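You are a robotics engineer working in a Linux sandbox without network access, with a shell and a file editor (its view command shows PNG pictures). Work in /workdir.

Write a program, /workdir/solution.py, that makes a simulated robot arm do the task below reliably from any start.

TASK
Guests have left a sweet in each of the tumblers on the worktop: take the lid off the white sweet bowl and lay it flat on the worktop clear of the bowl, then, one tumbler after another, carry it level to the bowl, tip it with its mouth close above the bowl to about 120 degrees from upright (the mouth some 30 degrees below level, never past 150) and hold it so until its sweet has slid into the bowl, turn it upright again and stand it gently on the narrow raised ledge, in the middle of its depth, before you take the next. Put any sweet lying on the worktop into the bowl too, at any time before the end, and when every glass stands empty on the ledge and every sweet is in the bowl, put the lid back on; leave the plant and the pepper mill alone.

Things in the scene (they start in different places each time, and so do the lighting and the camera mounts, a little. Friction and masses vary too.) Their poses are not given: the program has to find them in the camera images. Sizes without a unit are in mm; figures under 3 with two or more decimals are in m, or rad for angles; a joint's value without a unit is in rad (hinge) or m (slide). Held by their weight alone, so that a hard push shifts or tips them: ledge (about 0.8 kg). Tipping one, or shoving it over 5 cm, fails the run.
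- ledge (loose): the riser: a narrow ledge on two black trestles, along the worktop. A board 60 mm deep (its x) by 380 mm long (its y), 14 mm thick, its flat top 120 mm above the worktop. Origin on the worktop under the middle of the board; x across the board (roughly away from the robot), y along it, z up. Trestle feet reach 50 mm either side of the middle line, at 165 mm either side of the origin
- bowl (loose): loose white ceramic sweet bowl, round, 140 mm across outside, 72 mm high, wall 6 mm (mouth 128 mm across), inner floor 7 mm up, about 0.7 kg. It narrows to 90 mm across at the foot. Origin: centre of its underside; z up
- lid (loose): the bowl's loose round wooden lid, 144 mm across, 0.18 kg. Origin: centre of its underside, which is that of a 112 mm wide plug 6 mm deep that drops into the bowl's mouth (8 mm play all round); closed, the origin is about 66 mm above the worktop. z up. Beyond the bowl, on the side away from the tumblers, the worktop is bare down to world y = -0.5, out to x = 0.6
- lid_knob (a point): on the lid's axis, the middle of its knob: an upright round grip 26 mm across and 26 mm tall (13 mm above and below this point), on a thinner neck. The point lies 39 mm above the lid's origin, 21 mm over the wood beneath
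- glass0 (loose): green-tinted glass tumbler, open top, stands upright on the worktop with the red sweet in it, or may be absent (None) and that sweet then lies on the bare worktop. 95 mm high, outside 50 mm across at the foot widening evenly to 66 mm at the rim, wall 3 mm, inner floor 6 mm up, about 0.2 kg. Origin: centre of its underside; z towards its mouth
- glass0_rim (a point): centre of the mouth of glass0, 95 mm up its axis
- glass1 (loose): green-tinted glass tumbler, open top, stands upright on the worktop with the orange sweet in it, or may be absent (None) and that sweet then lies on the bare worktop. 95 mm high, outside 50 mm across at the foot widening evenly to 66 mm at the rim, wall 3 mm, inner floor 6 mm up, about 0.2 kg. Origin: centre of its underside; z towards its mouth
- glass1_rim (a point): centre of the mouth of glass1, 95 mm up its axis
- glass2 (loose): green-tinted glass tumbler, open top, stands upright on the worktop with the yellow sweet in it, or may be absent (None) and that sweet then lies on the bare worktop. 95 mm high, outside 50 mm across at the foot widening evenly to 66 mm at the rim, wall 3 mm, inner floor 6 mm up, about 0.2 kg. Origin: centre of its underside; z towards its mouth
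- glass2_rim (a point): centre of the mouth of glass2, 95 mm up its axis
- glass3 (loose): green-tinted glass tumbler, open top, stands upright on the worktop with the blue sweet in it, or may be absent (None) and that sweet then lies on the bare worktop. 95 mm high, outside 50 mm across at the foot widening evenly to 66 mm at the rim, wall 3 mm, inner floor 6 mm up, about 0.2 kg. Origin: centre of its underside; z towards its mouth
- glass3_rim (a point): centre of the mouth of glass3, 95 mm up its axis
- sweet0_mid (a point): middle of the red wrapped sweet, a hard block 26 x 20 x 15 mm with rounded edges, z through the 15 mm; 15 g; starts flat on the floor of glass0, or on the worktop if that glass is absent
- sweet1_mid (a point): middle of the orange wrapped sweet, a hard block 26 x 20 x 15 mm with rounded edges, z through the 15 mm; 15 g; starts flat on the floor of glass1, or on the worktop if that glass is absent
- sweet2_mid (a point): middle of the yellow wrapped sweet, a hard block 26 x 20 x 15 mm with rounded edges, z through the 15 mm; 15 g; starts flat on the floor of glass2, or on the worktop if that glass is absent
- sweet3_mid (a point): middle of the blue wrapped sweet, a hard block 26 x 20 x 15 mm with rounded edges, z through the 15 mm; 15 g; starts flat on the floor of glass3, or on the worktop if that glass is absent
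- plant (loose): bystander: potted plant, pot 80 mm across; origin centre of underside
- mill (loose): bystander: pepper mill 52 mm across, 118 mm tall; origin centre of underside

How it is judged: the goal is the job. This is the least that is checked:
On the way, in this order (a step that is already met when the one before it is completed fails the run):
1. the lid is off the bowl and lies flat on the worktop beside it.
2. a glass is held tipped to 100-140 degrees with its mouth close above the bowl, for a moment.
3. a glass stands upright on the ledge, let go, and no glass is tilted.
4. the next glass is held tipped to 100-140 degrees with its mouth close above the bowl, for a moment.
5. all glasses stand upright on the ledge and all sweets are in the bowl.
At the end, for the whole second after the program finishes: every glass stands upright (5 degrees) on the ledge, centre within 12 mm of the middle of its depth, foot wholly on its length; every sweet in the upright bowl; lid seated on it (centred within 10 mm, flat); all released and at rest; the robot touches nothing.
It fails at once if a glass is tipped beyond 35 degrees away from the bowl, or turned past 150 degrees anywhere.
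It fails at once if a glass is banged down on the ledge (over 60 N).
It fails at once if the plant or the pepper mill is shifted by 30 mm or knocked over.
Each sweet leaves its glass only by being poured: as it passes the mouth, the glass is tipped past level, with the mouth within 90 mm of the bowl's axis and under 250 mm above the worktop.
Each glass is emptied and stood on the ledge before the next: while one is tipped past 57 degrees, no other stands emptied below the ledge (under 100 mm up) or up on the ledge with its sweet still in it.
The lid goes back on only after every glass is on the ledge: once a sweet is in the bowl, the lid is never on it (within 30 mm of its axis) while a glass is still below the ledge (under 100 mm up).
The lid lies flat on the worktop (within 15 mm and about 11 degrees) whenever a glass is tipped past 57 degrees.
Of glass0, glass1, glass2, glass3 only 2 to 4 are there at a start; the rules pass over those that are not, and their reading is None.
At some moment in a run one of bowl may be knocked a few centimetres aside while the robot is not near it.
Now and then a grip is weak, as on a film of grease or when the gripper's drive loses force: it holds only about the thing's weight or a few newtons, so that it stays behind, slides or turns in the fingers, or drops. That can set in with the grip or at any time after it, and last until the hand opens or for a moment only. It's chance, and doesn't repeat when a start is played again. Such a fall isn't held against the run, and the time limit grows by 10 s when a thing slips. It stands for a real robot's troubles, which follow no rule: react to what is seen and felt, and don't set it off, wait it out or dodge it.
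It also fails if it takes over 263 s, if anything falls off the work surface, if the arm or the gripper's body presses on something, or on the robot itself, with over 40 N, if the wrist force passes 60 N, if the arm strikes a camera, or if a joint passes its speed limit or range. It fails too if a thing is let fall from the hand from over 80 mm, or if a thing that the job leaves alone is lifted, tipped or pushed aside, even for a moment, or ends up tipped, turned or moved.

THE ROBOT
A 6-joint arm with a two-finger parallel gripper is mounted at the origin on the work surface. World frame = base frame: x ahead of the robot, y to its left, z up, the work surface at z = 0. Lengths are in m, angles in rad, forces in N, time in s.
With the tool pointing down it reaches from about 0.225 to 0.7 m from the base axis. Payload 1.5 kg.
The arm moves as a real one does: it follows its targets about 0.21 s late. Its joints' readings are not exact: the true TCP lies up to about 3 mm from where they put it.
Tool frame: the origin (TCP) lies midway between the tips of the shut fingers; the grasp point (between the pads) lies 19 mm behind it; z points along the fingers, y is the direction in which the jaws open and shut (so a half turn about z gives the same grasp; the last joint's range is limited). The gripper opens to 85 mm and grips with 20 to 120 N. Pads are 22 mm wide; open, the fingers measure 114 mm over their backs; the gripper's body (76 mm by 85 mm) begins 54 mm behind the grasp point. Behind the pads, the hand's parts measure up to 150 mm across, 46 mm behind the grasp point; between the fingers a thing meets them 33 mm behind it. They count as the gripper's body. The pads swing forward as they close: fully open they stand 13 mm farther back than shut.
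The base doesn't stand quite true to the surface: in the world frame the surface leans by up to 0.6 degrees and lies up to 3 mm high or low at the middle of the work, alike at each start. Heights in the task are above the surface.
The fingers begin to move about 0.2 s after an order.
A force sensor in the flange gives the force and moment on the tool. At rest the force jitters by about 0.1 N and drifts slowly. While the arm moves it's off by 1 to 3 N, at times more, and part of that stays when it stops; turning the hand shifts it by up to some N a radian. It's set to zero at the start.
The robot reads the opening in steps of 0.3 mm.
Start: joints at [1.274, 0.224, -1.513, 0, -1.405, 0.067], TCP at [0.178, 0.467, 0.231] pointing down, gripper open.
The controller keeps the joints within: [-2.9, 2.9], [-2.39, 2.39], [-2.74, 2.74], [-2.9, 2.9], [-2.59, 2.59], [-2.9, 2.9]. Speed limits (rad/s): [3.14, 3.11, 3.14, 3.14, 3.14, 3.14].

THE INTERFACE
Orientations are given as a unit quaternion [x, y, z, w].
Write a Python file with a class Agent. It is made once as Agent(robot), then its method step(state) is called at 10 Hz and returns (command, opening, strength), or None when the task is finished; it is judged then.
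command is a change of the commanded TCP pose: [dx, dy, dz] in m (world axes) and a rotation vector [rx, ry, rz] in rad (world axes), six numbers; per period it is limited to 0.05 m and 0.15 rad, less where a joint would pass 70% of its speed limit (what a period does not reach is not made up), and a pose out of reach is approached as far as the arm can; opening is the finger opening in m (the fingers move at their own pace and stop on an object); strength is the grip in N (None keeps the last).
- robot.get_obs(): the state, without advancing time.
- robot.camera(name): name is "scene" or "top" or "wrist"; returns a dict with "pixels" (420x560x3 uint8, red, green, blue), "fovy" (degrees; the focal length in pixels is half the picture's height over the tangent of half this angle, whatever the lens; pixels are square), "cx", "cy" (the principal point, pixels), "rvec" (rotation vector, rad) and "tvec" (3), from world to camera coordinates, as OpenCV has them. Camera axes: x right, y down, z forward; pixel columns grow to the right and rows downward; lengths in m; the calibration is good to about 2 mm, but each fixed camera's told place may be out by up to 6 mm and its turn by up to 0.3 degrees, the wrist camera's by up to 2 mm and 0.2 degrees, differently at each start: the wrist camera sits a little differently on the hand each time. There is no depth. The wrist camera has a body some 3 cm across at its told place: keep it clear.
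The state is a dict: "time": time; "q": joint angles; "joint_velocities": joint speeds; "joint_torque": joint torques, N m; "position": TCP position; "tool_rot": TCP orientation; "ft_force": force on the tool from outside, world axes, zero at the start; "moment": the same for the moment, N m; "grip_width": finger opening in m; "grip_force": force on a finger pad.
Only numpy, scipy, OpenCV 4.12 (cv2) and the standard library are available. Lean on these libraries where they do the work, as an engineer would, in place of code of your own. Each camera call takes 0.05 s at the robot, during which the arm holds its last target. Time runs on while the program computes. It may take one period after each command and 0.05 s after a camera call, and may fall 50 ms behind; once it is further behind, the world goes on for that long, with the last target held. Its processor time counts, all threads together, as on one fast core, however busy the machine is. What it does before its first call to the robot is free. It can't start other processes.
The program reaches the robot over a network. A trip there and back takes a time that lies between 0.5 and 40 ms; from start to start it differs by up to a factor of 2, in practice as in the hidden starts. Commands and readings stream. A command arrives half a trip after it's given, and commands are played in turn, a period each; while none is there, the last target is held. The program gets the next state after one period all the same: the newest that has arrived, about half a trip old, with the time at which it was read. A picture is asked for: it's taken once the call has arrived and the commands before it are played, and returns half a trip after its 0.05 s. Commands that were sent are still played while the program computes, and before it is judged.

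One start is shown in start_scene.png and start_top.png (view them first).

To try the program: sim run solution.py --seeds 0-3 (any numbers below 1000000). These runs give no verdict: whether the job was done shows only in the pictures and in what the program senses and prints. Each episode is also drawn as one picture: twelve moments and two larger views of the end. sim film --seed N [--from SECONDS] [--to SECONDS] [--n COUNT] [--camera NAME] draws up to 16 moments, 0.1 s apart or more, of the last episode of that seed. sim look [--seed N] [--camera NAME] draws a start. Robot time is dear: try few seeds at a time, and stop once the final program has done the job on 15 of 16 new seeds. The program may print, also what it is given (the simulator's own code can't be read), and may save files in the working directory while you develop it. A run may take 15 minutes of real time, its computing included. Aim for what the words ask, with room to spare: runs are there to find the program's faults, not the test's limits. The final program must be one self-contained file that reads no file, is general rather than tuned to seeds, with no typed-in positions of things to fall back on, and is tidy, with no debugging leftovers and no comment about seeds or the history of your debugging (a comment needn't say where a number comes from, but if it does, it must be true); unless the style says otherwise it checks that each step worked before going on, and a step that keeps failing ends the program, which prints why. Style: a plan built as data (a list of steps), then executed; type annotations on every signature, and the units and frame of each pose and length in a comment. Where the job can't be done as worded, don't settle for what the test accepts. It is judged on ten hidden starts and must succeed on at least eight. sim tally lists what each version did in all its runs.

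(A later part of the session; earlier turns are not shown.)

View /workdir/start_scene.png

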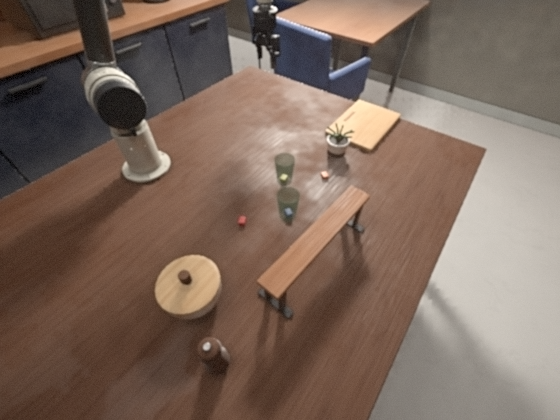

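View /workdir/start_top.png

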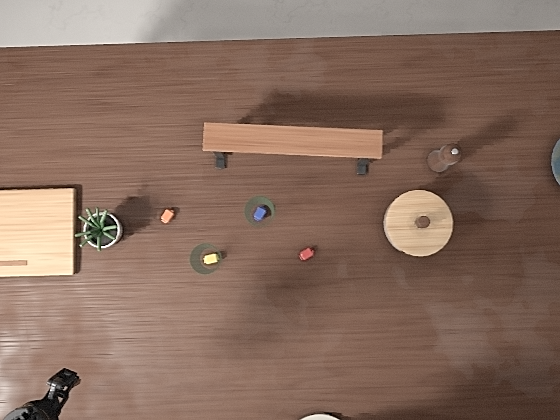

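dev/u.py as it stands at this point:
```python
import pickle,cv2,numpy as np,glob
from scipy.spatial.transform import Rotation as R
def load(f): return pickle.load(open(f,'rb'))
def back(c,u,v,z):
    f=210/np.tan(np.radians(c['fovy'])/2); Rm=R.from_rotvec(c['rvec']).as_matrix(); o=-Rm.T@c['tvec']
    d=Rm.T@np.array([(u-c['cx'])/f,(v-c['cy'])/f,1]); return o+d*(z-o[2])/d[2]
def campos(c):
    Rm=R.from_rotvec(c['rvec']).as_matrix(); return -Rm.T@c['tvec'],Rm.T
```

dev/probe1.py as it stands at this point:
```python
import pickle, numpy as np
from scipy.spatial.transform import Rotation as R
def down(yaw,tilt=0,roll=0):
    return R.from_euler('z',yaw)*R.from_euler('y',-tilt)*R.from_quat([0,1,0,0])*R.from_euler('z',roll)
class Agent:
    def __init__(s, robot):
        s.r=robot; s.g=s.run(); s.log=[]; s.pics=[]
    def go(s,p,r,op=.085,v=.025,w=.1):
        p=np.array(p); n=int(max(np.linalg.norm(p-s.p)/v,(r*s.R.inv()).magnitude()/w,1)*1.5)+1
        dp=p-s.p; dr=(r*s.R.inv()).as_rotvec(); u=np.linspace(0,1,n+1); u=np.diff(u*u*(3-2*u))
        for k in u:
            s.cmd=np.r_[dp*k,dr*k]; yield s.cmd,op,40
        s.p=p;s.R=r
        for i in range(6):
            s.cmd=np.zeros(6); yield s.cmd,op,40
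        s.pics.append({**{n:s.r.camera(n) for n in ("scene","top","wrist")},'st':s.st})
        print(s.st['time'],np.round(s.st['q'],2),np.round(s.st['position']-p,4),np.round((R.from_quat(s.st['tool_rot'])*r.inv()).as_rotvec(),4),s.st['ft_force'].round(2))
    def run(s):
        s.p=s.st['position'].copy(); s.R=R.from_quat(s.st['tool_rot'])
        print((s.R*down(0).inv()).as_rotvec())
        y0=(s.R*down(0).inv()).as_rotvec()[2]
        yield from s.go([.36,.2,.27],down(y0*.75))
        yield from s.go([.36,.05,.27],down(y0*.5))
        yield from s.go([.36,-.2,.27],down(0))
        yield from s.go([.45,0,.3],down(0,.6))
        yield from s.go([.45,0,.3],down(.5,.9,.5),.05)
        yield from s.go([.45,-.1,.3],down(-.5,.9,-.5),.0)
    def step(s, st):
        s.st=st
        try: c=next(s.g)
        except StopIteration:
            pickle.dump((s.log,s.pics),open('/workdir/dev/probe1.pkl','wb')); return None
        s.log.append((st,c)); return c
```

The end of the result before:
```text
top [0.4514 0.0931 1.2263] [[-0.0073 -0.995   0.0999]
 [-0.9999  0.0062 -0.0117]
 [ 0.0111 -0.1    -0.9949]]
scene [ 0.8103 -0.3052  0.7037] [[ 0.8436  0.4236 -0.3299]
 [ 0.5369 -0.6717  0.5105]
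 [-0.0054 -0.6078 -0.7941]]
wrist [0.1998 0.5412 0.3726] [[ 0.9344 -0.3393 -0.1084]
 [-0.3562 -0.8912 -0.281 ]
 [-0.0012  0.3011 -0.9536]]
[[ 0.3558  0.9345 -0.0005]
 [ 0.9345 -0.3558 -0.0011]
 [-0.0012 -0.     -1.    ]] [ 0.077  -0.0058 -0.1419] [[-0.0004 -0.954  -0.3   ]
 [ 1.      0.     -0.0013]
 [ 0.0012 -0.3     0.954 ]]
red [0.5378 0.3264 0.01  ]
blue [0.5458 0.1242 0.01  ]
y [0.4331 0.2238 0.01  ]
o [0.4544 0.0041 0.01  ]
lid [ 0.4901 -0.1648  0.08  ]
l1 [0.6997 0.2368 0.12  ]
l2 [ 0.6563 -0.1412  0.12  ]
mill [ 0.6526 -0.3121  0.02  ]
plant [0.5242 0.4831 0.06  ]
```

```bash
cd /workdir; sed -i 's/\[0,1,0,0\]/[1,0,0,0]/' dev/probe1.py; sim run dev/probe1.py --seeds 2; python3 - <<'E'
import sys; sys.path.insert(0,'dev')
from u import *
log,pics=load('dev/probe1.pkl')
cv2.imwrite('dev/a.png',np.vstack([np.hstack([p['wrist']['pixels'] for p in pics[:3]]),np.hstack([p['wrist']['pixels'] for p in pics[3:]]),np.hstack([p['scene']['pixels'] for p in pics[3:]]),np.hstack([p['top']['pixels'] for p in pics[3:]])])[:,:,::-1])
E
```

View /workdir/dev/a.png

```text
seed 2: ran (14.1 s)
  peaks (forces smoothed over 0.04 s; joint_speed as a share of its limit): {'wrist_N': 0.73, 'joint_speed': 0.67}
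  printed:
    [-7.30823498e-04  1.11326950e-03  1.20698252e+00]
    2.5917 [ 0.59 -0.04 -1.7   0.   -1.48 -0.32] [-0.      0.0003  0.0008] [ 0.0011 -0.0015  0.0005] [-0.58 -0.14 -0.41]
    4.3917 [ 0.23 -0.17 -1.83  0.   -1.49 -0.37] [0.0002 0.0004 0.0006] [ 0.0004 -0.0012  0.0007] [ 0.12 -0.69  0.7 ]
    6.7917 [-0.43 -0.04 -1.7   0.   -1.48 -0.43] [-0.0002  0.0005  0.0006] [-0.0001 -0.0006  0.0009] [-1.45 -0.53 -0.4 ]
    8.9917 [ 0.12 -0.43 -2.09 -0.09 -0.89  0.16] [0.0002 0.0001 0.0006] [ 0.0009 -0.0011 -0.0008] [-1.56 -1.68 -0.28]
    10.4917 [-0.38 -0.44 -2.15  0.83 -0.95 -0.72] [0.0003 0.0005 0.0012] [-0.0024 -0.0029 -0.0001] [-1.82 -1.54 -1.43]
    12.5917 [ 0.14 -0.54 -2.37 -0.81 -0.7   0.62] [0.     0.0003 0.0006] [ 0.0036 -0.0013  0.0008] [-1.86 -0.93 -0.18]
seed 2 drawn, picture: /workdir/pics/film_17_2.png
1 run
```

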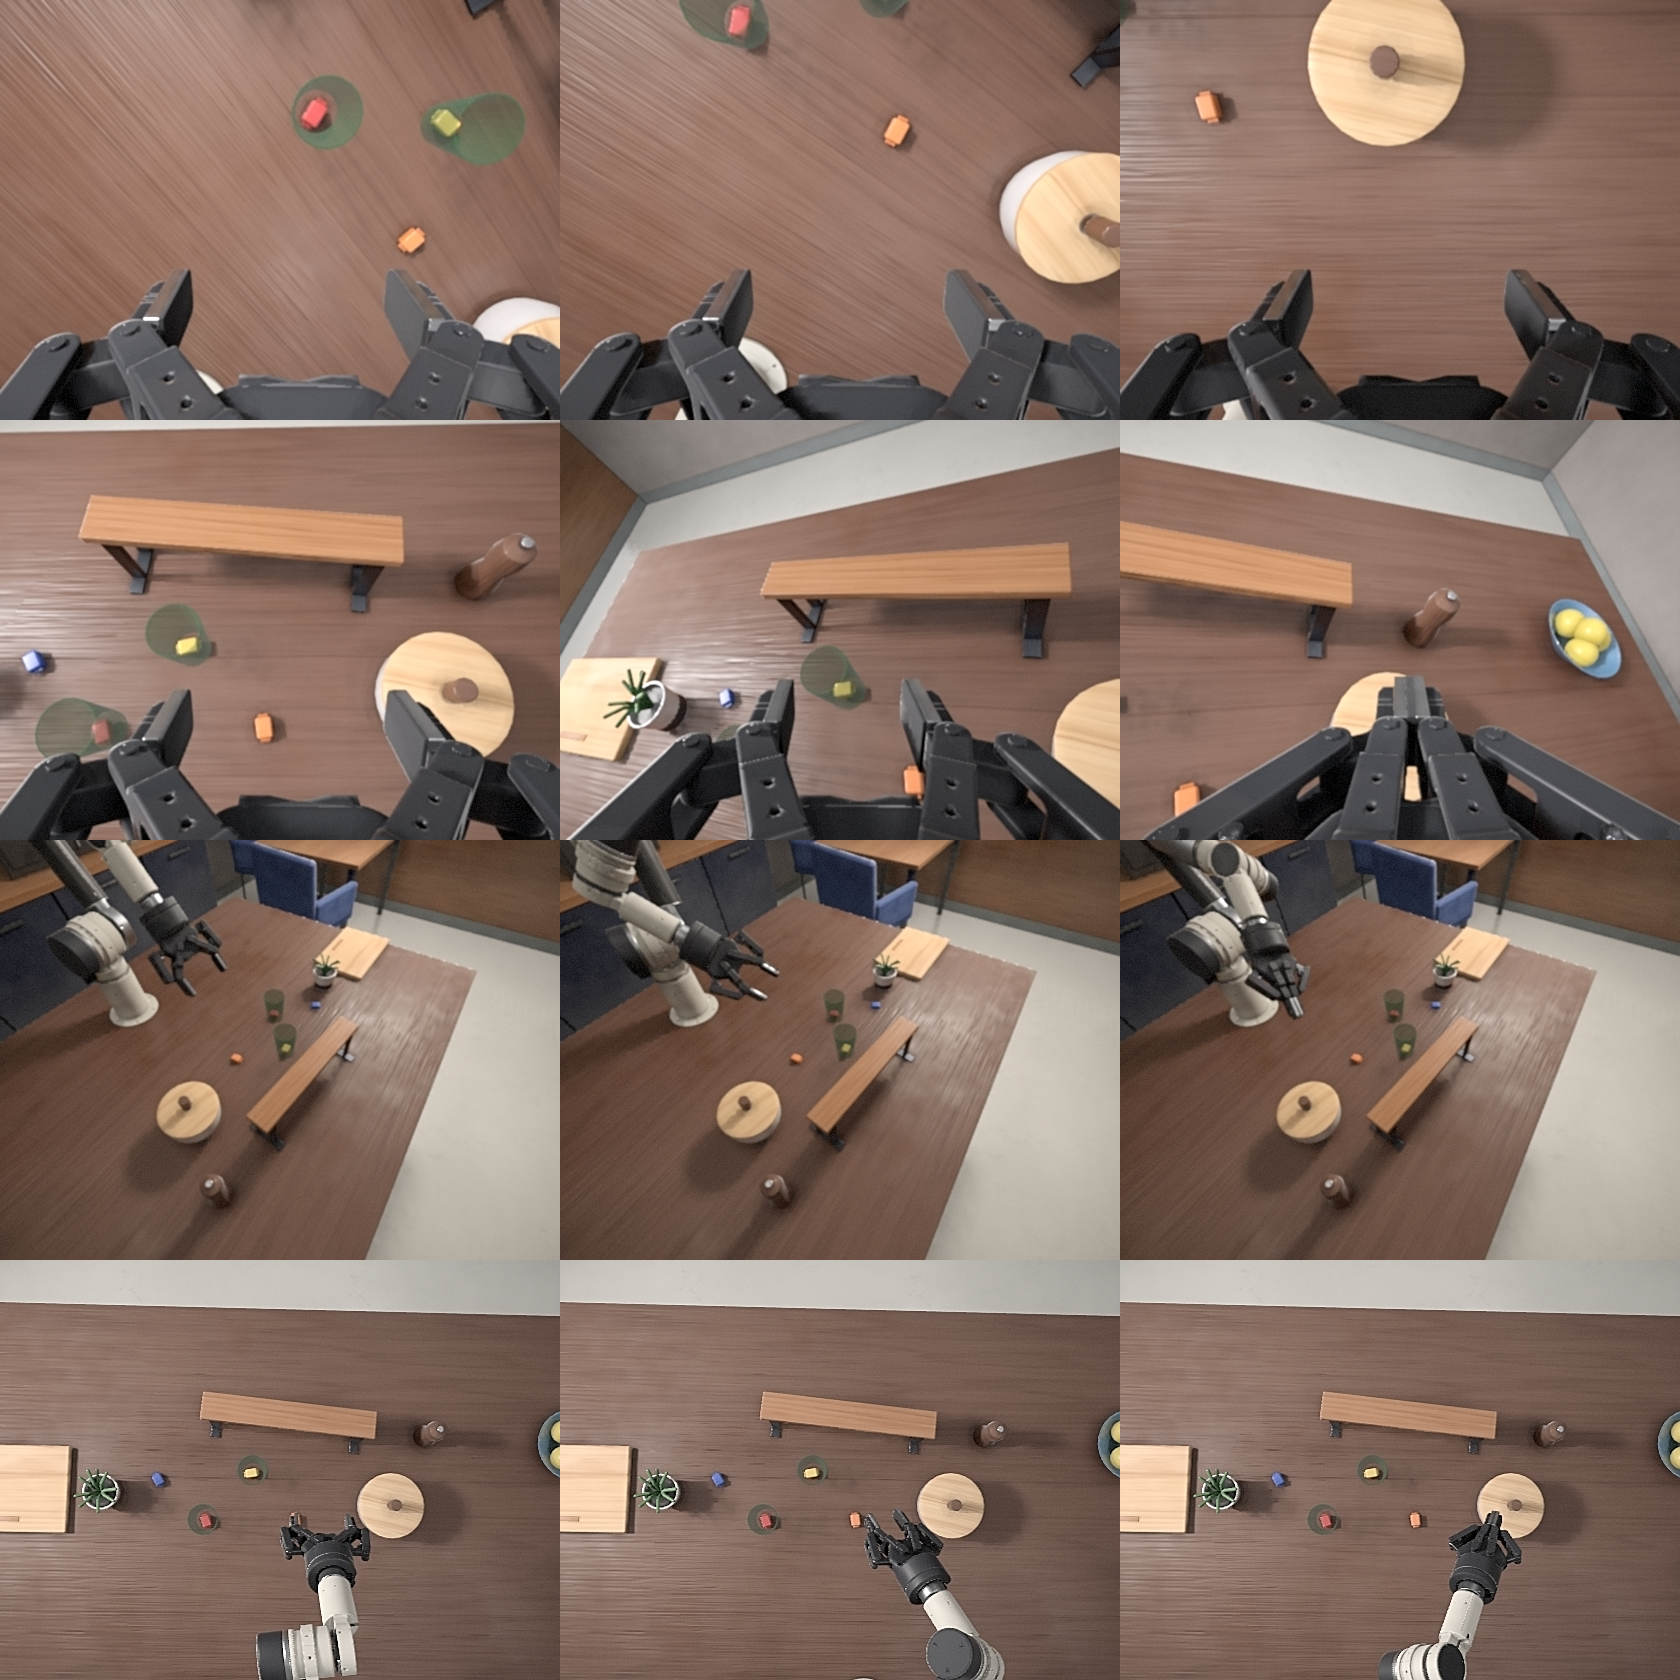

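```bash
cd /workdir; cat > dev/kin.py <<'E'
from u import *
from scipy.optimize import least_squares
np.set_printoptions(precision=4,suppress=True,linewidth=150)
log,pics=load('/workdir/dev/probe1.pkl')
Q=np.array([s['q'] for s,c in log]);P=np.array([s['position'] for s,c in log]);RR=R.from_quat([s['tool_rot'] for s,c in log])
import itertools
best=[]
for sg in itertools.product([1,-1],repeat=5):
    ax=[np.array(a)*s for a,s in zip([(0,0,1),(0,1,0),(0,1,0),(0,0,1),(0,1,0),(0,0,1)],(1,)+sg)]
    r=R.identity(len(Q))
    for i in range(6): r=r*R.from_rotvec(Q[:,i:i+1]*ax[i])
    e=r.inv()*RR; m=e.mean(); best.append(((e*m.inv()).magnitude().max(),sg,m.as_matrix().round(3)))
best.sort(key=lambda a:a[0]); print(best[:2])
sg=best[0][1]; ax=[np.array(a)*s for a,s in zip([(0,0,1),(0,1,0),(0,1,0),(0,0,1),(0,1,0),(0,0,1)],(1,)+sg)]
r=R.identity(len(Q)); Ms=[]
for i in range(6): r=r*R.from_rotvec(Q[:,i:i+1]*ax[i]); Ms.append(r.as_matrix())
cols=[(0,0),(0,1),(0,2),(1,0),(1,2),(2,0),(2,2),(3,0),(3,1),(4,0),(5,0),(5,1),(5,2)]
A=np.stack([Ms[i][:,:,j].ravel() for i,j in cols],1)
x=np.linalg.lstsq(A,P.ravel(),rcond=None)[0]; print(list(zip(cols,x.round(4))),abs(A@x-P.ravel()).max())
cp=np.cumsum([c[0][:3] for s,c in log],0)+P[0]
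for i in range(25,50): print(round(log[i][0]['time'],3),cp[i],P[i],log[i][0]['ft_force'],log[i][0]['moment'])
for s,c in log[88:125]: print(round(s['time'],2),c[1],s['grip_width'],s['grip_force'])
E
cd dev; python3 kin.py
```

```text
[(np.float64(8.003093044815592e-16), (1, -1, 1, -1, 1), array([[-1., -0.,  0.],
       [ 0., -1., -0.],
       [ 0.,  0.,  1.]])), (np.float64(0.34952923029170635), (-1, 1, -1, -1, -1), array([[ 0.979, -0.007, -0.204],
       [-0.   , -0.999,  0.035],
       [-0.204, -0.034, -0.978]]))]
[((0, 0), np.float64(-0.0)), ((0, 1), np.float64(0.0126)), ((0, 2), np.float64(0.2616)), ((1, 0), np.float64(-0.0)), ((1, 2), np.float64(0.3574)), ((2, 0), np.float64(0.0)), ((2, 2), np.float64(0.4255)), ((3, 0), np.float64(0.0)), ((3, 1), np.float64(-0.0459)), ((4, 0), np.float64(-0.0)), ((5, 0), np.float64(0.0)), ((5, 1), np.float64(0.0)), ((5, 2), np.float64(0.3084))] 2.7430314963883262e-15
2.492 [0.36 0.2  0.27] [0.3599 0.2004 0.2711] [-0.7094 -0.1731 -0.3248] [-0.001  -0.0069 -0.0103]
2.592 [0.36   0.1958 0.27  ] [0.36   0.2003 0.2708] [-0.5758 -0.1419 -0.4097] [-0.0027  0.0015 -0.0231]
2.892 [0.36   0.1844 0.27  ] [0.3601 0.2002 0.2706] [-0.7095 -0.1922 -0.331 ] [ 0.0055 -0.0021 -0.0064]
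2.992 [0.36   0.1676 0.27  ] [0.3606 0.1993 0.2706] [-0.0495 -0.3669 -0.2546] [0.0201 0.0101 0.0004]
3.092 [0.36   0.1472 0.27  ] [0.3622 0.1955 0.2709] [ 0.1168  0.5318 -0.0305] [ 0.0676 -0.0221 -0.0145]
3.192 [0.36  0.125 0.27 ] [0.3623 0.1852 0.2707] [-0.3509  0.0166  0.004 ] [ 0.0487 -0.0181 -0.0153]
3.292 [0.36   0.1028 0.27  ] [0.3615 0.1693 0.2706] [ 0.3269 -0.604  -0.469 ] [ 0.02    0.0154 -0.0008]
3.392 [0.36   0.0824 0.27  ] [0.3617 0.1504 0.2709] [ 0.0217 -0.4965  0.4466] [ 0.0122 -0.0014 -0.0051]
3.492 [0.36   0.0656 0.27  ] [0.3619 0.1295 0.2711] [-0.9374 -0.5209  0.2958] [ 0.011  -0.0133 -0.0055]
3.592 [0.36   0.0542 0.27  ] [0.3619 0.1082 0.2711] [ 0.3604 -1.1075  0.4695] [-0.0249 -0.0011  0.0023]
3.692 [0.36 0.05 0.27] [0.3618 0.0883 0.2712] [-0.4356 -1.1654  0.7251] [-0.0205 -0.0075 -0.0089]
3.792 [0.36 0.05 0.27] [0.3616 0.0716 0.2712] [-0.8228 -0.9064  0.4107] [-0.0261 -0.0056 -0.0257]
3.892 [0.36 0.05 0.27] [0.3614 0.0599 0.2712] [-0.3705 -0.7519  0.1952] [-0.0353  0.0025 -0.0136]
3.992 [0.36 0.05 0.27] [0.361  0.0538 0.271 ] [-0.0321 -0.5365 -0.1509] [-0.0199  0.0036 -0.0046]
4.092 [0.36 0.05 0.27] [0.3606 0.0515 0.2708] [ 0.3366 -0.9496  0.3748] [-0.0045  0.0105  0.0013]
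4.192 [0.36 0.05 0.27] [0.3604 0.0508 0.2707] [-0.371  -0.6798  0.6251] [ 0.0022  0.0044 -0.0116]
4.292 [0.36 0.05 0.27] [0.3603 0.0506 0.2706] [-0.0913 -0.4824  0.3793] [ 0.0047 -0.0034 -0.0116]
4.392 [0.36   0.0472 0.27  ] [0.3602 0.0504 0.2706] [ 0.1221 -0.6865  0.7012] [-0.0132  0.0101 -0.0037]
4.692 [0.36   0.0393 0.27  ] [0.3602 0.0502 0.2706] [ 0.4208 -0.3384  1.1308] [-0.0142 -0.0039 -0.0007]
4.792 [0.36   0.0269 0.27  ] [0.3602 0.0494 0.2706] [0.6303 0.0842 0.4   ] [ 0.0073  0.0021 -0.0028]
4.892 [0.36   0.0109 0.27  ] [0.3602 0.0461 0.2706] [-0.0358 -0.5561  0.1687] [0.0254 0.0027 0.0004]
4.992 [ 0.36  -0.008  0.27 ] [0.3604 0.0389 0.2706] [-0.9427  0.1048 -1.1513] [ 0.0258  0.0135 -0.0087]
5.092 [ 0.36   -0.0291  0.27  ] [0.3602 0.0275 0.2706] [-0.1717 -0.7752 -1.3145] [ 0.0353  0.016  -0.0148]
5.192 [ 0.36   -0.0517  0.27  ] [0.3604 0.0126 0.2706] [-0.4875 -0.2572 -0.5737] [ 0.0128 -0.0052 -0.0062]
5.292 [ 0.36  -0.075  0.27 ] [ 0.3604 -0.0052  0.2706] [-0.7877  0.7674 -0.917 ] [ 0.0243 -0.0123 -0.0084]
9.59 0.05 0.061071999999999994 0.0
9.69 0.05 0.049968 0.0
9.79 0.05 0.049968 0.0
9.89 0.05 0.049968 0.0
9.99 0.05 0.049968 0.0
10.09 0.05 0.049968 0.0
10.19 0.05 0.049968 0.0
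10.29 0.05 0.049968 0.0
10.39 0.05 0.049968 0.0
10.49 0.0 0.049968 0.0
10.79 0.0 0.049968 0.0
10.89 0.0 0.049968 0.0
10.99 0.0 0.039210999999999996 0.0
11.09 0.0 0.02429 0.0
11.19 0.0 0.009368999999999999 0.0
11.29 0.0 0.0 0.0
11.39 0.0 0.0 0.0
11.49 0.0 0.0 0.0
11.59 0.0 0.0 0.0
11.69 0.0 0.0 0.0
11.79 0.0 0.0 0.0
11.89 0.0 0.0 0.0
11.99 0.0 0.0 0.0
12.09 0.0 0.0 0.0
12.19 0.0 0.0 0.0
12.29 0.0 0.0 0.0
12.39 0.0 0.0 0.0
12.49 0.0 0.0 0.0
```

```bash
cd /workdir/dev; cat > feat.py <<'E'
from u import *
fs=sorted(glob.glob('data/start_*.pkl'))
rows=[]
for i in (2,5,9,12,14,7):
    im=load(fs[i])['top']['pixels'][100:300,40:480]
    L=np.log(cv2.GaussianBlur(im.astype(np.float32),(0,0),.8)+8)
    g=(L[...,1]-L[...,0]); 
    y=L[...,1]-L[...,2]
    f=lambda a,lo,hi: cv2.cvtColor(np.clip((a-lo)/(hi-lo)*255,0,255).astype(np.uint8),cv2.COLOR_GRAY2BGR)
    rows.append(np.hstack([im[...,::-1],f(g,-.5,.3),f(y,-.1,.5),f(L[...,1]-.6*L[...,0]-.4*L[...,2],-.2,.25)]))
cv2.imwrite('a.png',np.vstack(rows))
E
python3 feat.py
```

View /workdir/dev/a.png

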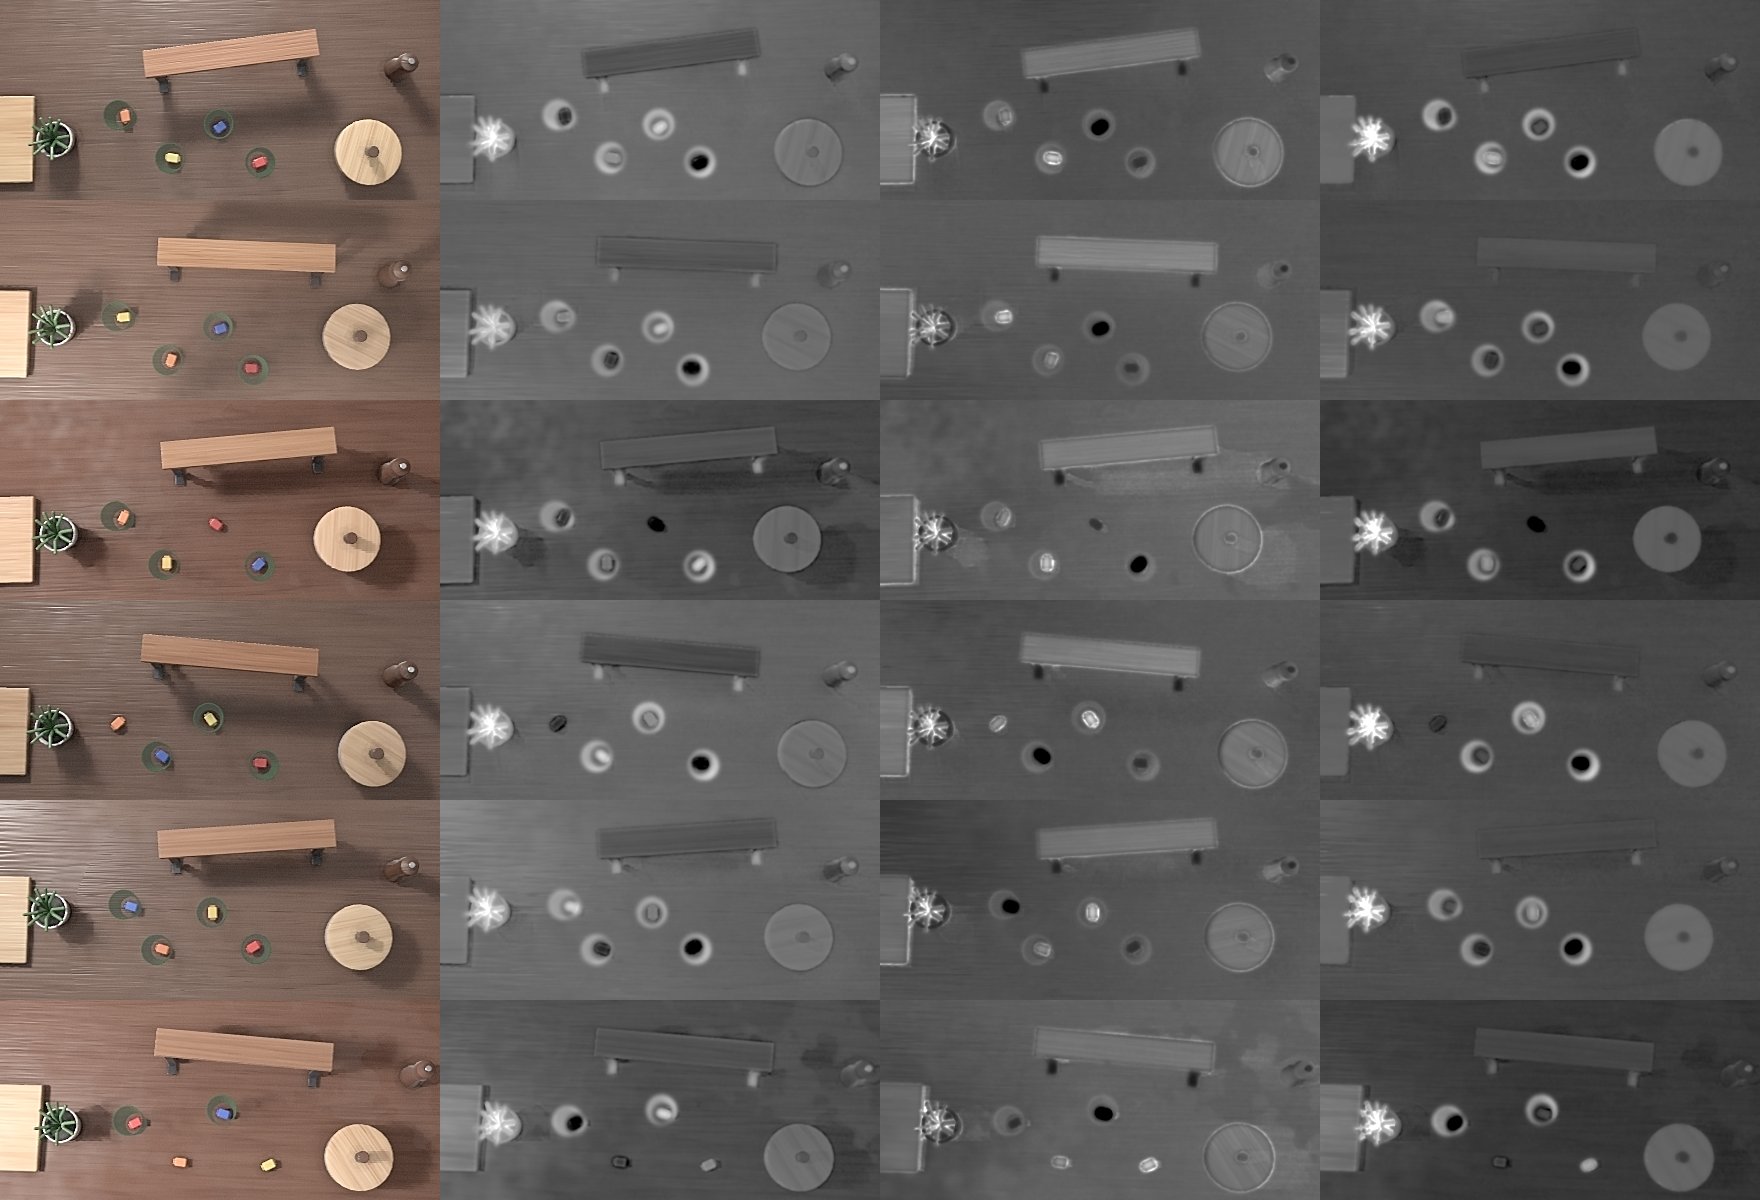

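```bash
cd /workdir/dev; cat > p_head.py <<'E'
"""Pour the sweets from the tumblers into the sweet bowl and stand the tumblers on the ledge.

Conventions, unless a comment says otherwise: lengths in m, angles in rad, forces in N, times
in s; points and poses in the world (base) frame; "heights" are above the worktop. The tool frame
has its origin at the TCP, z along the fingers, y along the jaws' travel and x towards the camera.
"""
from __future__ import annotations

from dataclasses import dataclass, field
from functools import cached_property
from typing import Any, Callable, Generator, Iterable, Sequence

import cv2
import numpy as np
from scipy.ndimage import map_coordinates
from scipy.optimize import least_squares
from scipy.spatial.transform import Rotation

Array = np.ndarray
Command = tuple[Array, float, float]  # TCP change (world, m and rad), opening (m), grip (N)
Motion = Generator[Command, None, Any]

UP = np.array([0.0, 0.0, 1.0])

# Sizes of the things, m; heights are from each thing's underside.
GLASS_HEIGHT, GLASS_FOOT_RADIUS, GLASS_RIM_RADIUS = 0.095, 0.025, 0.033
BOWL_RADIUS, BOWL_HEIGHT = 0.070, 0.072
LID_RADIUS, LID_TOP, LID_KNOB, LID_SEAT = 0.072, 0.018, 0.039, 0.066
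KNOB_RADIUS = 0.013
LEDGE_DEPTH, LEDGE_LENGTH, LEDGE_HEIGHT = 0.060, 0.380, 0.120
SWEET_LENGTH, SWEET_WIDTH, SWEET_HEIGHT = 0.026, 0.020, 0.015


class StepFailed(Exception):
    """A step did not work; the message says why."""


def unit(vector: Array) -> Array:
    return vector / np.linalg.norm(vector)


def heading(yaw: float) -> Array:
    """The level unit vector (world) at this angle from x."""
    return np.array([np.cos(yaw), np.sin(yaw), 0.0])


def azimuth(point: Array) -> float:
    return float(np.arctan2(point[1], point[0]))


def tilt_of(axis: Array) -> float:
    """Angle between a unit vector (world) and straight up."""
    return float(np.arccos(np.clip(axis[2], -1.0, 1.0)))


def gap(a: Array, b: Array) -> float:
    """Level distance between two points."""
    return float(np.linalg.norm(a[:2] - b[:2]))


def at_height(point: Array, z: float) -> Array:
    return np.array([point[0], point[1], z])


def circle(centre: Array, radius: float, axis: Array = UP, count: int = 48) -> Array:
    """Points (count x 3) of a circle, anticlockwise about its axis, in the frame of the centre."""
    u = unit(np.cross(axis, [0.0, 1.0, 0.0] if abs(axis[1]) < 0.9 else [1.0, 0.0, 0.0]))
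    angles = np.linspace(0.0, 2 * np.pi, count, endpoint=False)[:, None]
    return centre + radius * (np.cos(angles) * u + np.sin(angles) * np.cross(axis, u))


E
cat > p_vision.py <<'E'
# ---------------------------------------------------------------------------------------- vision

class View:
    """One picture with its camera model. Pixels are (column, row)."""

    def __init__(self, shot: dict[str, Any]) -> None:
        self.rgb: Array = shot["pixels"]
        self.focal = self.rgb.shape[0] / 2 / np.tan(np.radians(shot["fovy"]) / 2)  # pixels
        self.principal = np.array([shot["cx"], shot["cy"]])
        self.rotation = Rotation.from_rotvec(shot["rvec"]).as_matrix()  # world to camera
        self.eye = -self.rotation.T @ np.asarray(shot["tvec"])  # the camera's place, world

    def project(self, points: Array) -> Array:
        local = (points - self.eye) @ self.rotation.T
        return self.focal * local[..., :2] / local[..., 2:] + self.principal

    def on_plane(self, pixels: Array, z: float) -> Array:
        """World points where the pixels' rays meet the level plane at z."""
        flat = (pixels - self.principal) / self.focal
        rays = np.concatenate([flat, np.ones_like(flat[..., :1])], axis=-1) @ self.rotation
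        return self.eye + rays * (z - self.eye[2]) / rays[..., 2:]

    @cached_property
    def log_rgb(self) -> Array:
        return np.log(cv2.GaussianBlur(self.rgb.astype(np.float32), (0, 0), 0.8) + 8.0)

    @cached_property
    def green(self) -> Array:
        """Greenness, which shade and glare hardly change: it picks out the glasses."""
        return self.log_rgb @ np.float32([-0.6, 1.0, -0.4])

    @cached_property
    def pale(self) -> Array:
        """Brightness of the red and green: it picks out the lid and the ledge."""
        return self.log_rgb @ np.float32([0.5, 0.5, 0.0])

    @cached_property
    def white(self) -> Array:
        """Brightness of the blue, in which the worktop is darkest: it picks out the bowl."""
        return self.log_rgb[..., 2]

    @cached_property
    def hsv(self) -> Array:
        """Hue in degrees, saturation and value in 0..1."""
        return cv2.cvtColor(self.rgb.astype(np.float32) / 255, cv2.COLOR_RGB2HSV)


def sample(image: Array, pixels: Array) -> Array:
    """The image's values at sub-pixel places; NaN outside it."""
    return map_coordinates(image, [pixels[..., 1], pixels[..., 0]], order=1, cval=np.nan)


# The part of the worktop that is searched: the arm's reach in front of it (world x and y, m).
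MAP_CELL = 0.003
MAP_GRID = np.stack(np.meshgrid(np.arange(0.15, 0.85, MAP_CELL), np.arange(-0.56, 0.60, MAP_CELL),
                                indexing="ij"), axis=-1)


def plan_map(view: View, image: Array, z: float) -> Array:
    """The image as seen on the level plane at z, resampled on MAP_GRID."""
    points = np.concatenate([MAP_GRID, np.full(MAP_GRID.shape[:2] + (1,), z)], axis=-1)
    pixels = view.project(points).astype(np.float32)
    return cv2.remap(image, pixels[..., 0], pixels[..., 1], cv2.INTER_LINEAR,
                     borderMode=cv2.BORDER_REPLICATE)


def outline_score(plan: Array, inner: Array, outer: Array, contrast: float) -> Array:
    """For each map cell, how much of an outline centred there shows a step down outwards (0..1).

    inner and outer are pairs of level offsets (m) on either side of the outline.
    """
    cells = np.rint(np.stack([inner, outer], axis=1)[..., :2] / MAP_CELL).astype(int)
    pad = int(np.abs(cells).max())
    padded = np.pad(plan, pad, mode="edge")
    rows, columns = plan.shape
    score = np.zeros_like(plan)
    for (a, b), (c, d) in cells + pad:
        step = padded[a:a + rows, b:b + columns] - padded[c:c + rows, d:d + columns]
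        score += np.clip(step, -contrast, contrast)
    return cv2.GaussianBlur(score / (contrast * len(cells)), (0, 0), 1.0)


def peaks(score: Array, least: float, apart: float) -> list[Array]:
    """World (x, y) of the score's peaks, best first."""
    found, score = [], score.copy()
    while score.max() >= least:
        place = MAP_GRID[np.unravel_index(score.argmax(), score.shape)]
        found.append(place)
        score[np.linalg.norm(MAP_GRID - place, axis=-1) < apart] = -1.0
    return found


def find_discs(view: View, image: Array, z: float, radius: float, contrast: float,
               least: float) -> list[Array]:
    """Centres (world) of level discs at z that stand out in the image, best first."""
    ring = circle(np.zeros(3), 1.0, count=24)
    score = outline_score(plan_map(view, image, z), ring * (radius - 0.007),
                          ring * (radius + 0.009), contrast)
    return [at_height(place, z) for place in peaks(score, least, 1.5 * radius)]


@dataclass
class Fit:
    values: Array
    support: float  # share of the outline that lies on an edge in the picture


def fit_outline(view: View, image: Array, outline: Callable[[Array], Array], start: Sequence[float],
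                reach: float, contrast: float, usable: Callable[[Array], Array] | None = None) -> Fit:
    """Move a convex model onto the places where the image steps down, going outwards.

    outline maps the parameters to world points whose hull is the silhouette; reach (pixels) is
    how far off the start may be; usable tells which pixels are not hidden.
    """
    values = np.array(start, float)
    support = 0.0
    for span in (reach, reach / 2, max(reach / 4, 3.0), 3.0):
        pixels = view.project(outline(values))
        hull = cv2.convexHull(pixels.astype(np.float32), returnPoints=False).ravel()
        ahead = np.roll(hull, -1)
        sides = pixels[ahead] - pixels[hull]
        lengths = np.linalg.norm(sides, axis=1)
        ends = np.cumsum(lengths)
        stations = (np.arange(96) + 0.5) / 96 * ends[-1]
        side = np.searchsorted(ends, stations)
        back = ((ends[side] - stations) / lengths[side])[:, None]
        normals = sides[side, ::-1] * [1.0, -1.0] / lengths[side, None]
        first, second = hull[side], ahead[side]
        points = back * pixels[first] + (1 - back) * pixels[second]

        offsets = np.arange(-span - 1.5, span + 1.75, 0.5)
        profiles = sample(image, points[:, None] + offsets[:, None] * normals[:, None])
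        steps = np.nan_to_num(profiles[:, :-6] - profiles[:, 6:])
        best = steps.argmax(axis=1)
        edges = points + offsets[best + 3, None] * normals
        visible = np.isfinite(sample(image, points))
        if usable is not None:
            visible &= usable(points)
        good = visible & (steps.max(axis=1) > contrast)
        if good.sum() < 12:
            return Fit(values, 0.0)

        def misfit(trial: Array) -> Array:
            moved = view.project(outline(trial))
            return np.sum((back * moved[first] + (1 - back) * moved[second] - edges) * normals, 1)[good]

        result = least_squares(misfit, values, loss="cauchy", f_scale=max(span / 6, 0.7),
                               x_scale="jac", max_nfev=12)
        values = result.x
        support = float(np.sum(np.abs(result.fun) < 1.5) / visible.sum())
    return Fit(values, support)


def glass_outline(foot: Array, axis: Array = UP) -> Array:
    return np.vstack([circle(foot, GLASS_FOOT_RADIUS, axis),
                      circle(foot + GLASS_HEIGHT * axis, GLASS_RIM_RADIUS, axis)])


def ledge_outline(x: float, y: float, yaw: float, z: float) -> Array:
    """Corners (world) of the ledge's top; yaw is the direction across the board."""
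    across, along = heading(yaw) * LEDGE_DEPTH / 2, heading(yaw + np.pi / 2) * LEDGE_LENGTH / 2
    return np.array([x, y, z]) + np.array([across + along, along - across, -across - along, across - along])


def find_ledge(view: View) -> Array:
    """Rough world (x, y, yaw) of the ledge."""
    plan = plan_map(view, view.pale, LEDGE_HEIGHT)
    long_side = [(s * LEDGE_DEPTH / 2, t * LEDGE_LENGTH, s, 0.0)
                 for s in (-1, 1) for t in np.linspace(-0.46, 0.46, 7)]
    short_side = [(t * LEDGE_DEPTH, s * LEDGE_LENGTH / 2, 0.0, s)
                  for s in (-1, 1) for t in (-0.25, 0.0, 0.25)]
    points, normals = np.split(np.array(long_side + short_side), 2, axis=1)
    best_score, best = 0.4, None
    for yaw in np.radians(np.arange(-24, 25, 3)):
        turn = np.array([heading(yaw)[:2], heading(yaw + np.pi / 2)[:2]])
        score = outline_score(plan, (points - 0.008 * normals) @ turn, (points + 0.008 * normals) @ turn, 0.3)
        if score.max() > best_score:
            best_score, best = score.max(), np.append(peaks(score, score.max(), 2.0)[0], yaw)
    if best is None:
        raise StepFailed("the ledge is not to be seen")
    return best


E
cat p_head.py p_vision.py > v.py; cat > t1.py <<'E'
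from u import *
from v import *
import time
np.set_printoptions(precision=4,suppress=True,linewidth=170)
for f in sorted(glob.glob('data/start_*.pkl')):
    d=load(f); v=View(d['top']); s=View(d['scene']); t=time.time()
    lid=find_discs(v,v.pale,.084,.072,.3,.6)
    gl=find_discs(v,v.green,.095,.033,.08,.45)
    le=find_ledge(v)
    L=fit_outline(v,v.pale,lambda p:circle(at_height(p,.084),.072),lid[0][:2],6,.1)
    Le=fit_outline(v,v.pale,lambda p:ledge_outline(*p,.12),le,6,.1)
    print(f[-6:-4],len(lid),L.values,round(L.support,2),le,Le.values,round(Le.support,2),round(time.time()-t,2))
    for g in gl:
        F=fit_outline(v,v.green,lambda p:glass_outline(at_height(p,0)),g[:2],5,.025)
        G=fit_outline(s,s.green,lambda p:glass_outline(at_height(p,0)),g[:2],6,.025)
        print('     ',g[:2],F.values,round(F.support,2),G.values-F.values,round(G.support,2))
E
python3 t1.py
```

```text
00 1 [ 0.4908 -0.1647] 0.91 [ 0.678   0.049  -0.1047] [ 0.6786  0.0486 -0.117 ] 1.0 0.09
      [0.429 0.22 ] [0.4311 0.2212] 0.97 [-0.0137  0.0051] 0.78
      [0.456 0.013] [0.455  0.0101] 1.0 [-0.0126  0.0005] 1.0
      [0.525 0.475] [0.5198 0.4772] 0.44 [-0.0032 -0.0272] 0.23
      [ 0.6   -0.545] [ 0.5957 -0.52  ] 0.13 [ 0.0043 -0.025 ] 0.0
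      [ 0.651 -0.554] [ 0.6635 -0.593 ] 0.45 [-0.0125  0.039 ] 0.0
01 1 [ 0.4786 -0.1828] 0.82 [ 0.669   0.049  -0.1047] [ 0.6702  0.051  -0.0972] 1.0 0.08
      [0.495 0.457] [0.4984 0.4553] 0.53 [-0.0246  0.0257] 0.41
      [0.552 0.127] [0.5501 0.1274] 0.97 [-0.0085  0.003 ] 0.67
      [0.441 0.229] [0.442  0.2311] 1.0 [-0.0087  0.0042] 0.95
      [ 0.6   -0.545] [ 0.6025 -0.5349] 0.15 [-0.0025 -0.0101] 0.0
      [ 0.651 -0.548] [ 0.6681 -0.5856] 0.39 [-0.0171  0.0376] 0.0
02 1 [ 0.4484 -0.2001] 1.0 [0.666  0.097  0.1047] [0.6675 0.0971 0.1084] 1.0 0.08
      [0.492 0.478] [0.4916 0.4803] 0.43 [-0.0033 -0.0029] 0.34
      [0.444 0.232] [0.444  0.2313] 1.0 [ 0.0054 -0.0079] 0.99
      [0.513 0.127] [0.5138 0.1265] 1.0 [ 0.007  -0.0074] 0.99
      [0.537 0.34 ] [0.5396 0.3462] 0.98 [ 0.0052 -0.007 ] 0.98
      [0.432 0.04 ] [0.4312 0.0394] 1.0 [ 0.0048 -0.0106] 0.96
      [ 0.651 -0.551] [ 0.6552 -0.5758] 0.49 [-0.0042  0.0248] 0.0
      [ 0.579 -0.536] [ 0.58   -0.5115] 0.0 [-0.001  -0.0245] 0.0
03 1 [ 0.4376 -0.2141] 0.85 [0.66  0.043 0.   ] [0.6593 0.042  0.0204] 1.0 0.09
      [0.516 0.457] [0.5153 0.4605] 0.45 [ 0.0044 -0.0478] 0.43
      [0.426 0.241] [0.4261 0.2413] 1.0 [0.0007 0.001 ] 0.59
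      [0.438 0.022] [0.4393 0.0212] 1.0 [-0.003   0.0042] 0.9
      [ 0.618 -0.551] [ 0.618 -0.551] 0.0 [0. 0.] 0.0
      [0.54  0.322] [0.5424 0.3306] 0.96 [ 0.0063 -0.0046] 0.48
04 1 [ 0.4674 -0.2127] 0.9 [ 0.678   0.061  -0.1047] [ 0.6788  0.0614 -0.102 ] 1.0 0.07
      [0.435 0.034] [0.4343 0.0313] 1.0 [-0.0048  0.0033] 1.0
      [0.504 0.469] [0.4985 0.4718] 0.46 [ 0.0051 -0.0243] 0.23
      [0.537 0.133] [0.5392 0.1329] 1.0 [-0.003  0.008] 0.77
      [ 0.591 -0.542] [ 0.5997 -0.5303] 0.0 [-0.0087 -0.0117] 0.0
05 1 [ 0.4984 -0.1943] 0.92 [ 0.669   0.049  -0.0524] [ 0.6689  0.0505 -0.0257] 1.0 0.08
      [0.534 0.328] [0.5355 0.3314] 0.91 [-0.0017  0.0156] 0.66
      [0.507 0.46 ] [0.5082 0.4607] 0.39 [ 0.0059 -0.0244] 0.38
      [0.513 0.109] [0.514  0.1094] 1.0 [-0.0004  0.0084] 0.99
      [0.426 0.034] [0.424  0.0334] 1.0 [0.0004 0.0046] 0.99
      [0.441 0.214] [0.4415 0.2165] 1.0 [0.0032 0.0039] 0.84
      [ 0.582 -0.557] [ 0.582 -0.557] 0.0 [0. 0.] 0.0
      [ 0.651 -0.56 ] [ 0.6639 -0.5994] 0.52 [-0.0129  0.0394] 0.0
06 1 [ 0.4322 -0.212 ] 0.83 [ 0.678   0.079  -0.0524] [ 0.6792  0.0799 -0.0535] 1.0 0.08
      [0.441 0.223] [0.442  0.2239] 0.95 [-0.0012  0.0007] 0.89
      [0.492 0.475] [0.4911 0.4765] 0.44 [-0.0148 -0.012 ] 0.33
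      [0.534 0.334] [0.5358 0.3419] 1.0 [-0.0032  0.002 ] 0.95
      [ 0.576 -0.551] [ 0.576  -0.5602] 0.0 [0.     0.0092] 0.0
      [ 0.654 -0.56 ] [ 0.6576 -0.5872] 0.36 [-0.0036  0.0272] 0.0
07 1 [ 0.4506 -0.1716] 0.94 [ 0.672   0.085  -0.0524] [ 0.6722  0.0839 -0.0606] 1.0 0.07
      [0.498 0.472] [0.5014 0.4744] 0.44 [-0.025   0.0385] 0.15
      [0.54  0.127] [0.5421 0.1274] 1.0 [0.     0.0064] 0.99
      [0.513 0.319] [0.5143 0.3295] 1.0 [0.0011 0.0041] 0.92
08 1 [ 0.491  -0.2166] 0.79 [0.666  0.088  0.0524] [0.6663 0.0876 0.0675] 1.0 0.08
      [0.498 0.46 ] [0.5004 0.4634] 0.43 [-0.0081  0.0053] 0.28
      [0.453 0.214] [0.4536 0.2171] 1.0 [ 0.0075 -0.0036] 0.6
      [0.432 0.013] [0.4318 0.011 ] 0.99 [ 0.0045 -0.0012] 0.95
      [ 0.594 -0.548] [ 0.5933 -0.5408] 0.13 [ 0.0007 -0.0072] 0.0
      [ 0.645 -0.554] [ 0.6571 -0.5938] 0.48 [-0.0121  0.0398] 0.0
      [0.435 0.547] [0.4375 0.5494] 0.2 [ 0.0256 -0.0279] 0.35
      [0.564 0.547] [0.5611 0.5385] 0.2 [0.0236 0.0506] 0.22
09 1 [ 0.4866 -0.1631] 1.0 [0.69   0.052  0.0524] [0.689  0.0509 0.0654] 1.0 0.08
      [0.438 0.241] [0.4411 0.2411] 1.0 [-0.0164  0.0093] 0.88
      [0.516 0.469] [0.5143 0.4712] 0.45 [-0.0007  0.0115] 0.31
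      [0.432 0.037] [0.4325 0.0348] 1.0 [-0.0139  0.0016] 1.0
      [0.546 0.34 ] [0.5495 0.3456] 1.0 [-0.0128  0.0025] 0.91
      [ 0.585 -0.551] [ 0.5983 -0.5936] 0.58 [-0.0133  0.0426] 0.0
      [ 0.663 -0.56 ] [ 0.6647 -0.5907] 0.45 [-0.0017  0.0307] 0.0
10 1 [ 0.4347 -0.1658] 1.0 [ 0.654   0.061  -0.1047] [ 0.6533  0.0612 -0.1114] 1.0 0.07
      [0.483 0.481] [0.4867 0.4806] 0.48 [-0.009  -0.0306] 0.28
      [0.438 0.016] [0.439  0.0145] 1.0 [ 0.0009 -0.0024] 1.0
      [0.516 0.325] [0.5189 0.3327] 0.99 [0.001  0.0009] 0.79
      [ 0.594 -0.545] [ 0.6026 -0.5384] 0.0 [-0.0086 -0.0066] 0.0
11 1 [ 0.4653 -0.2354] 0.82 [ 0.684   0.043  -0.1047] [ 0.6838  0.0428 -0.0862] 1.0 0.08
      [0.531 0.325] [0.5316 0.3265] 0.77 [0.0031 0.0064] 0.58
      [0.507 0.457] [0.5067 0.4634] 0.45 [-0.0009 -0.0339] 0.3
      [0.444 0.031] [0.4432 0.03  ] 1.0 [-0.001   0.0052] 1.0
      [0.519 0.127] [0.519  0.1276] 1.0 [0.0001 0.0089] 0.91
      [ 0.573 -0.56 ] [ 0.5773 -0.5621] 0.19 [-0.0043  0.0021] 0.0
      [ 0.654 -0.56 ] [ 0.6552 -0.5912] 0.41 [-0.0012  0.0312] 0.0
12 1 [ 0.4548 -0.2228] 0.83 [ 0.663   0.091  -0.1047] [ 0.6645  0.0914 -0.0781] 1.0 0.08
      [0.51  0.466] [0.5092 0.4656] 0.42 [-0.0151  0.0163] 0.5
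      [0.528 0.136] [0.5285 0.1351] 0.72 [ 0.0042 -0.0011] 0.91
      [0.447 0.244] [0.4467 0.2463] 1.0 [ 0.0045 -0.007 ] 0.94
      [0.432 0.022] [0.4299 0.0191] 1.0 [ 0.0018 -0.006 ] 1.0
      [ 0.654 -0.56 ] [ 0.6601 -0.5862] 0.47 [-0.0061  0.0262] 0.0
      [ 0.579 -0.548] [ 0.5876 -0.581 ] 0.3 [-0.0086  0.033 ] 0.0
13 1 [ 0.4399 -0.161 ] 0.98 [ 0.687   0.085  -0.0524] [ 0.6862  0.0854 -0.0574] 1.0 0.08
      [0.54  0.343] [0.5418 0.349 ] 0.99 [-0.0082  0.0032] 0.69
      [0.534 0.112] [0.5344 0.1119] 1.0 [-0.0059 -0.0015] 0.91
      [0.438 0.238] [0.4372 0.2412] 1.0 [-0.0107  0.0036] 0.8
      [0.525 0.481] [0.5215 0.484 ] 0.41 [ 0.0075 -0.0383] 0.26
      [ 0.654 -0.557] [ 1.0184 -1.2946] 0.0 [-0.3644  0.7376] 0.0
      [ 0.588 -0.551] [ 0.588 -0.551] 0.0 [0. 0.] 0.0
14 1 [ 0.4736 -0.195 ] 0.86 [0.678  0.058  0.1047] [0.6788 0.0582 0.0917] 1.0 0.08
      [0.519 0.478] [0.5153 0.481 ] 0.4 [-0.0119 -0.0229] 0.23
      [0.516 0.13 ] [0.5189 0.1298] 1.0 [-0.0066  0.0098] 0.86
      [0.531 0.316] [0.5319 0.3214] 1.0 [-0.0018  0.0048] 1.0
      [0.444 0.037] [0.4427 0.0335] 1.0 [-0.0018 -0.    ] 1.0
      [0.438 0.244] [0.4367 0.2464] 0.96 [-0.0018  0.0007] 0.85
      [ 0.579 -0.554] [ 0.5904 -0.5926] 0.55 [-0.0114  0.0386] 0.0
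      [ 0.654 -0.56 ] [ 0.6621 -0.5914] 0.5 [-0.0081  0.0314] 0.0
15 1 [ 0.4702 -0.2326] 0.86 [ 0.678   0.082  -0.1047] [ 0.6767  0.0831 -0.1078] 1.0 0.08
      [0.435 0.244] [0.4344 0.247 ] 0.85 [ 0.0001 -0.002 ] 0.88
      [0.504 0.481] [0.5027 0.4833] 0.46 [ 0.0077 -0.0383] 0.42
      [0.441 0.04 ] [0.4417 0.0379] 1.0 [-0.0008 -0.0024] 1.0
      [0.525 0.115] [0.5256 0.1157] 1.0 [ 0.0008 -0.0026] 0.92
      [0.534 0.334] [0.5376 0.3419] 1.0 [ 0.0009 -0.0033] 0.99
      [ 0.606 -0.539] [ 0.6107 -0.5251] 0.0 [-0.0047 -0.0139] 0.0
```

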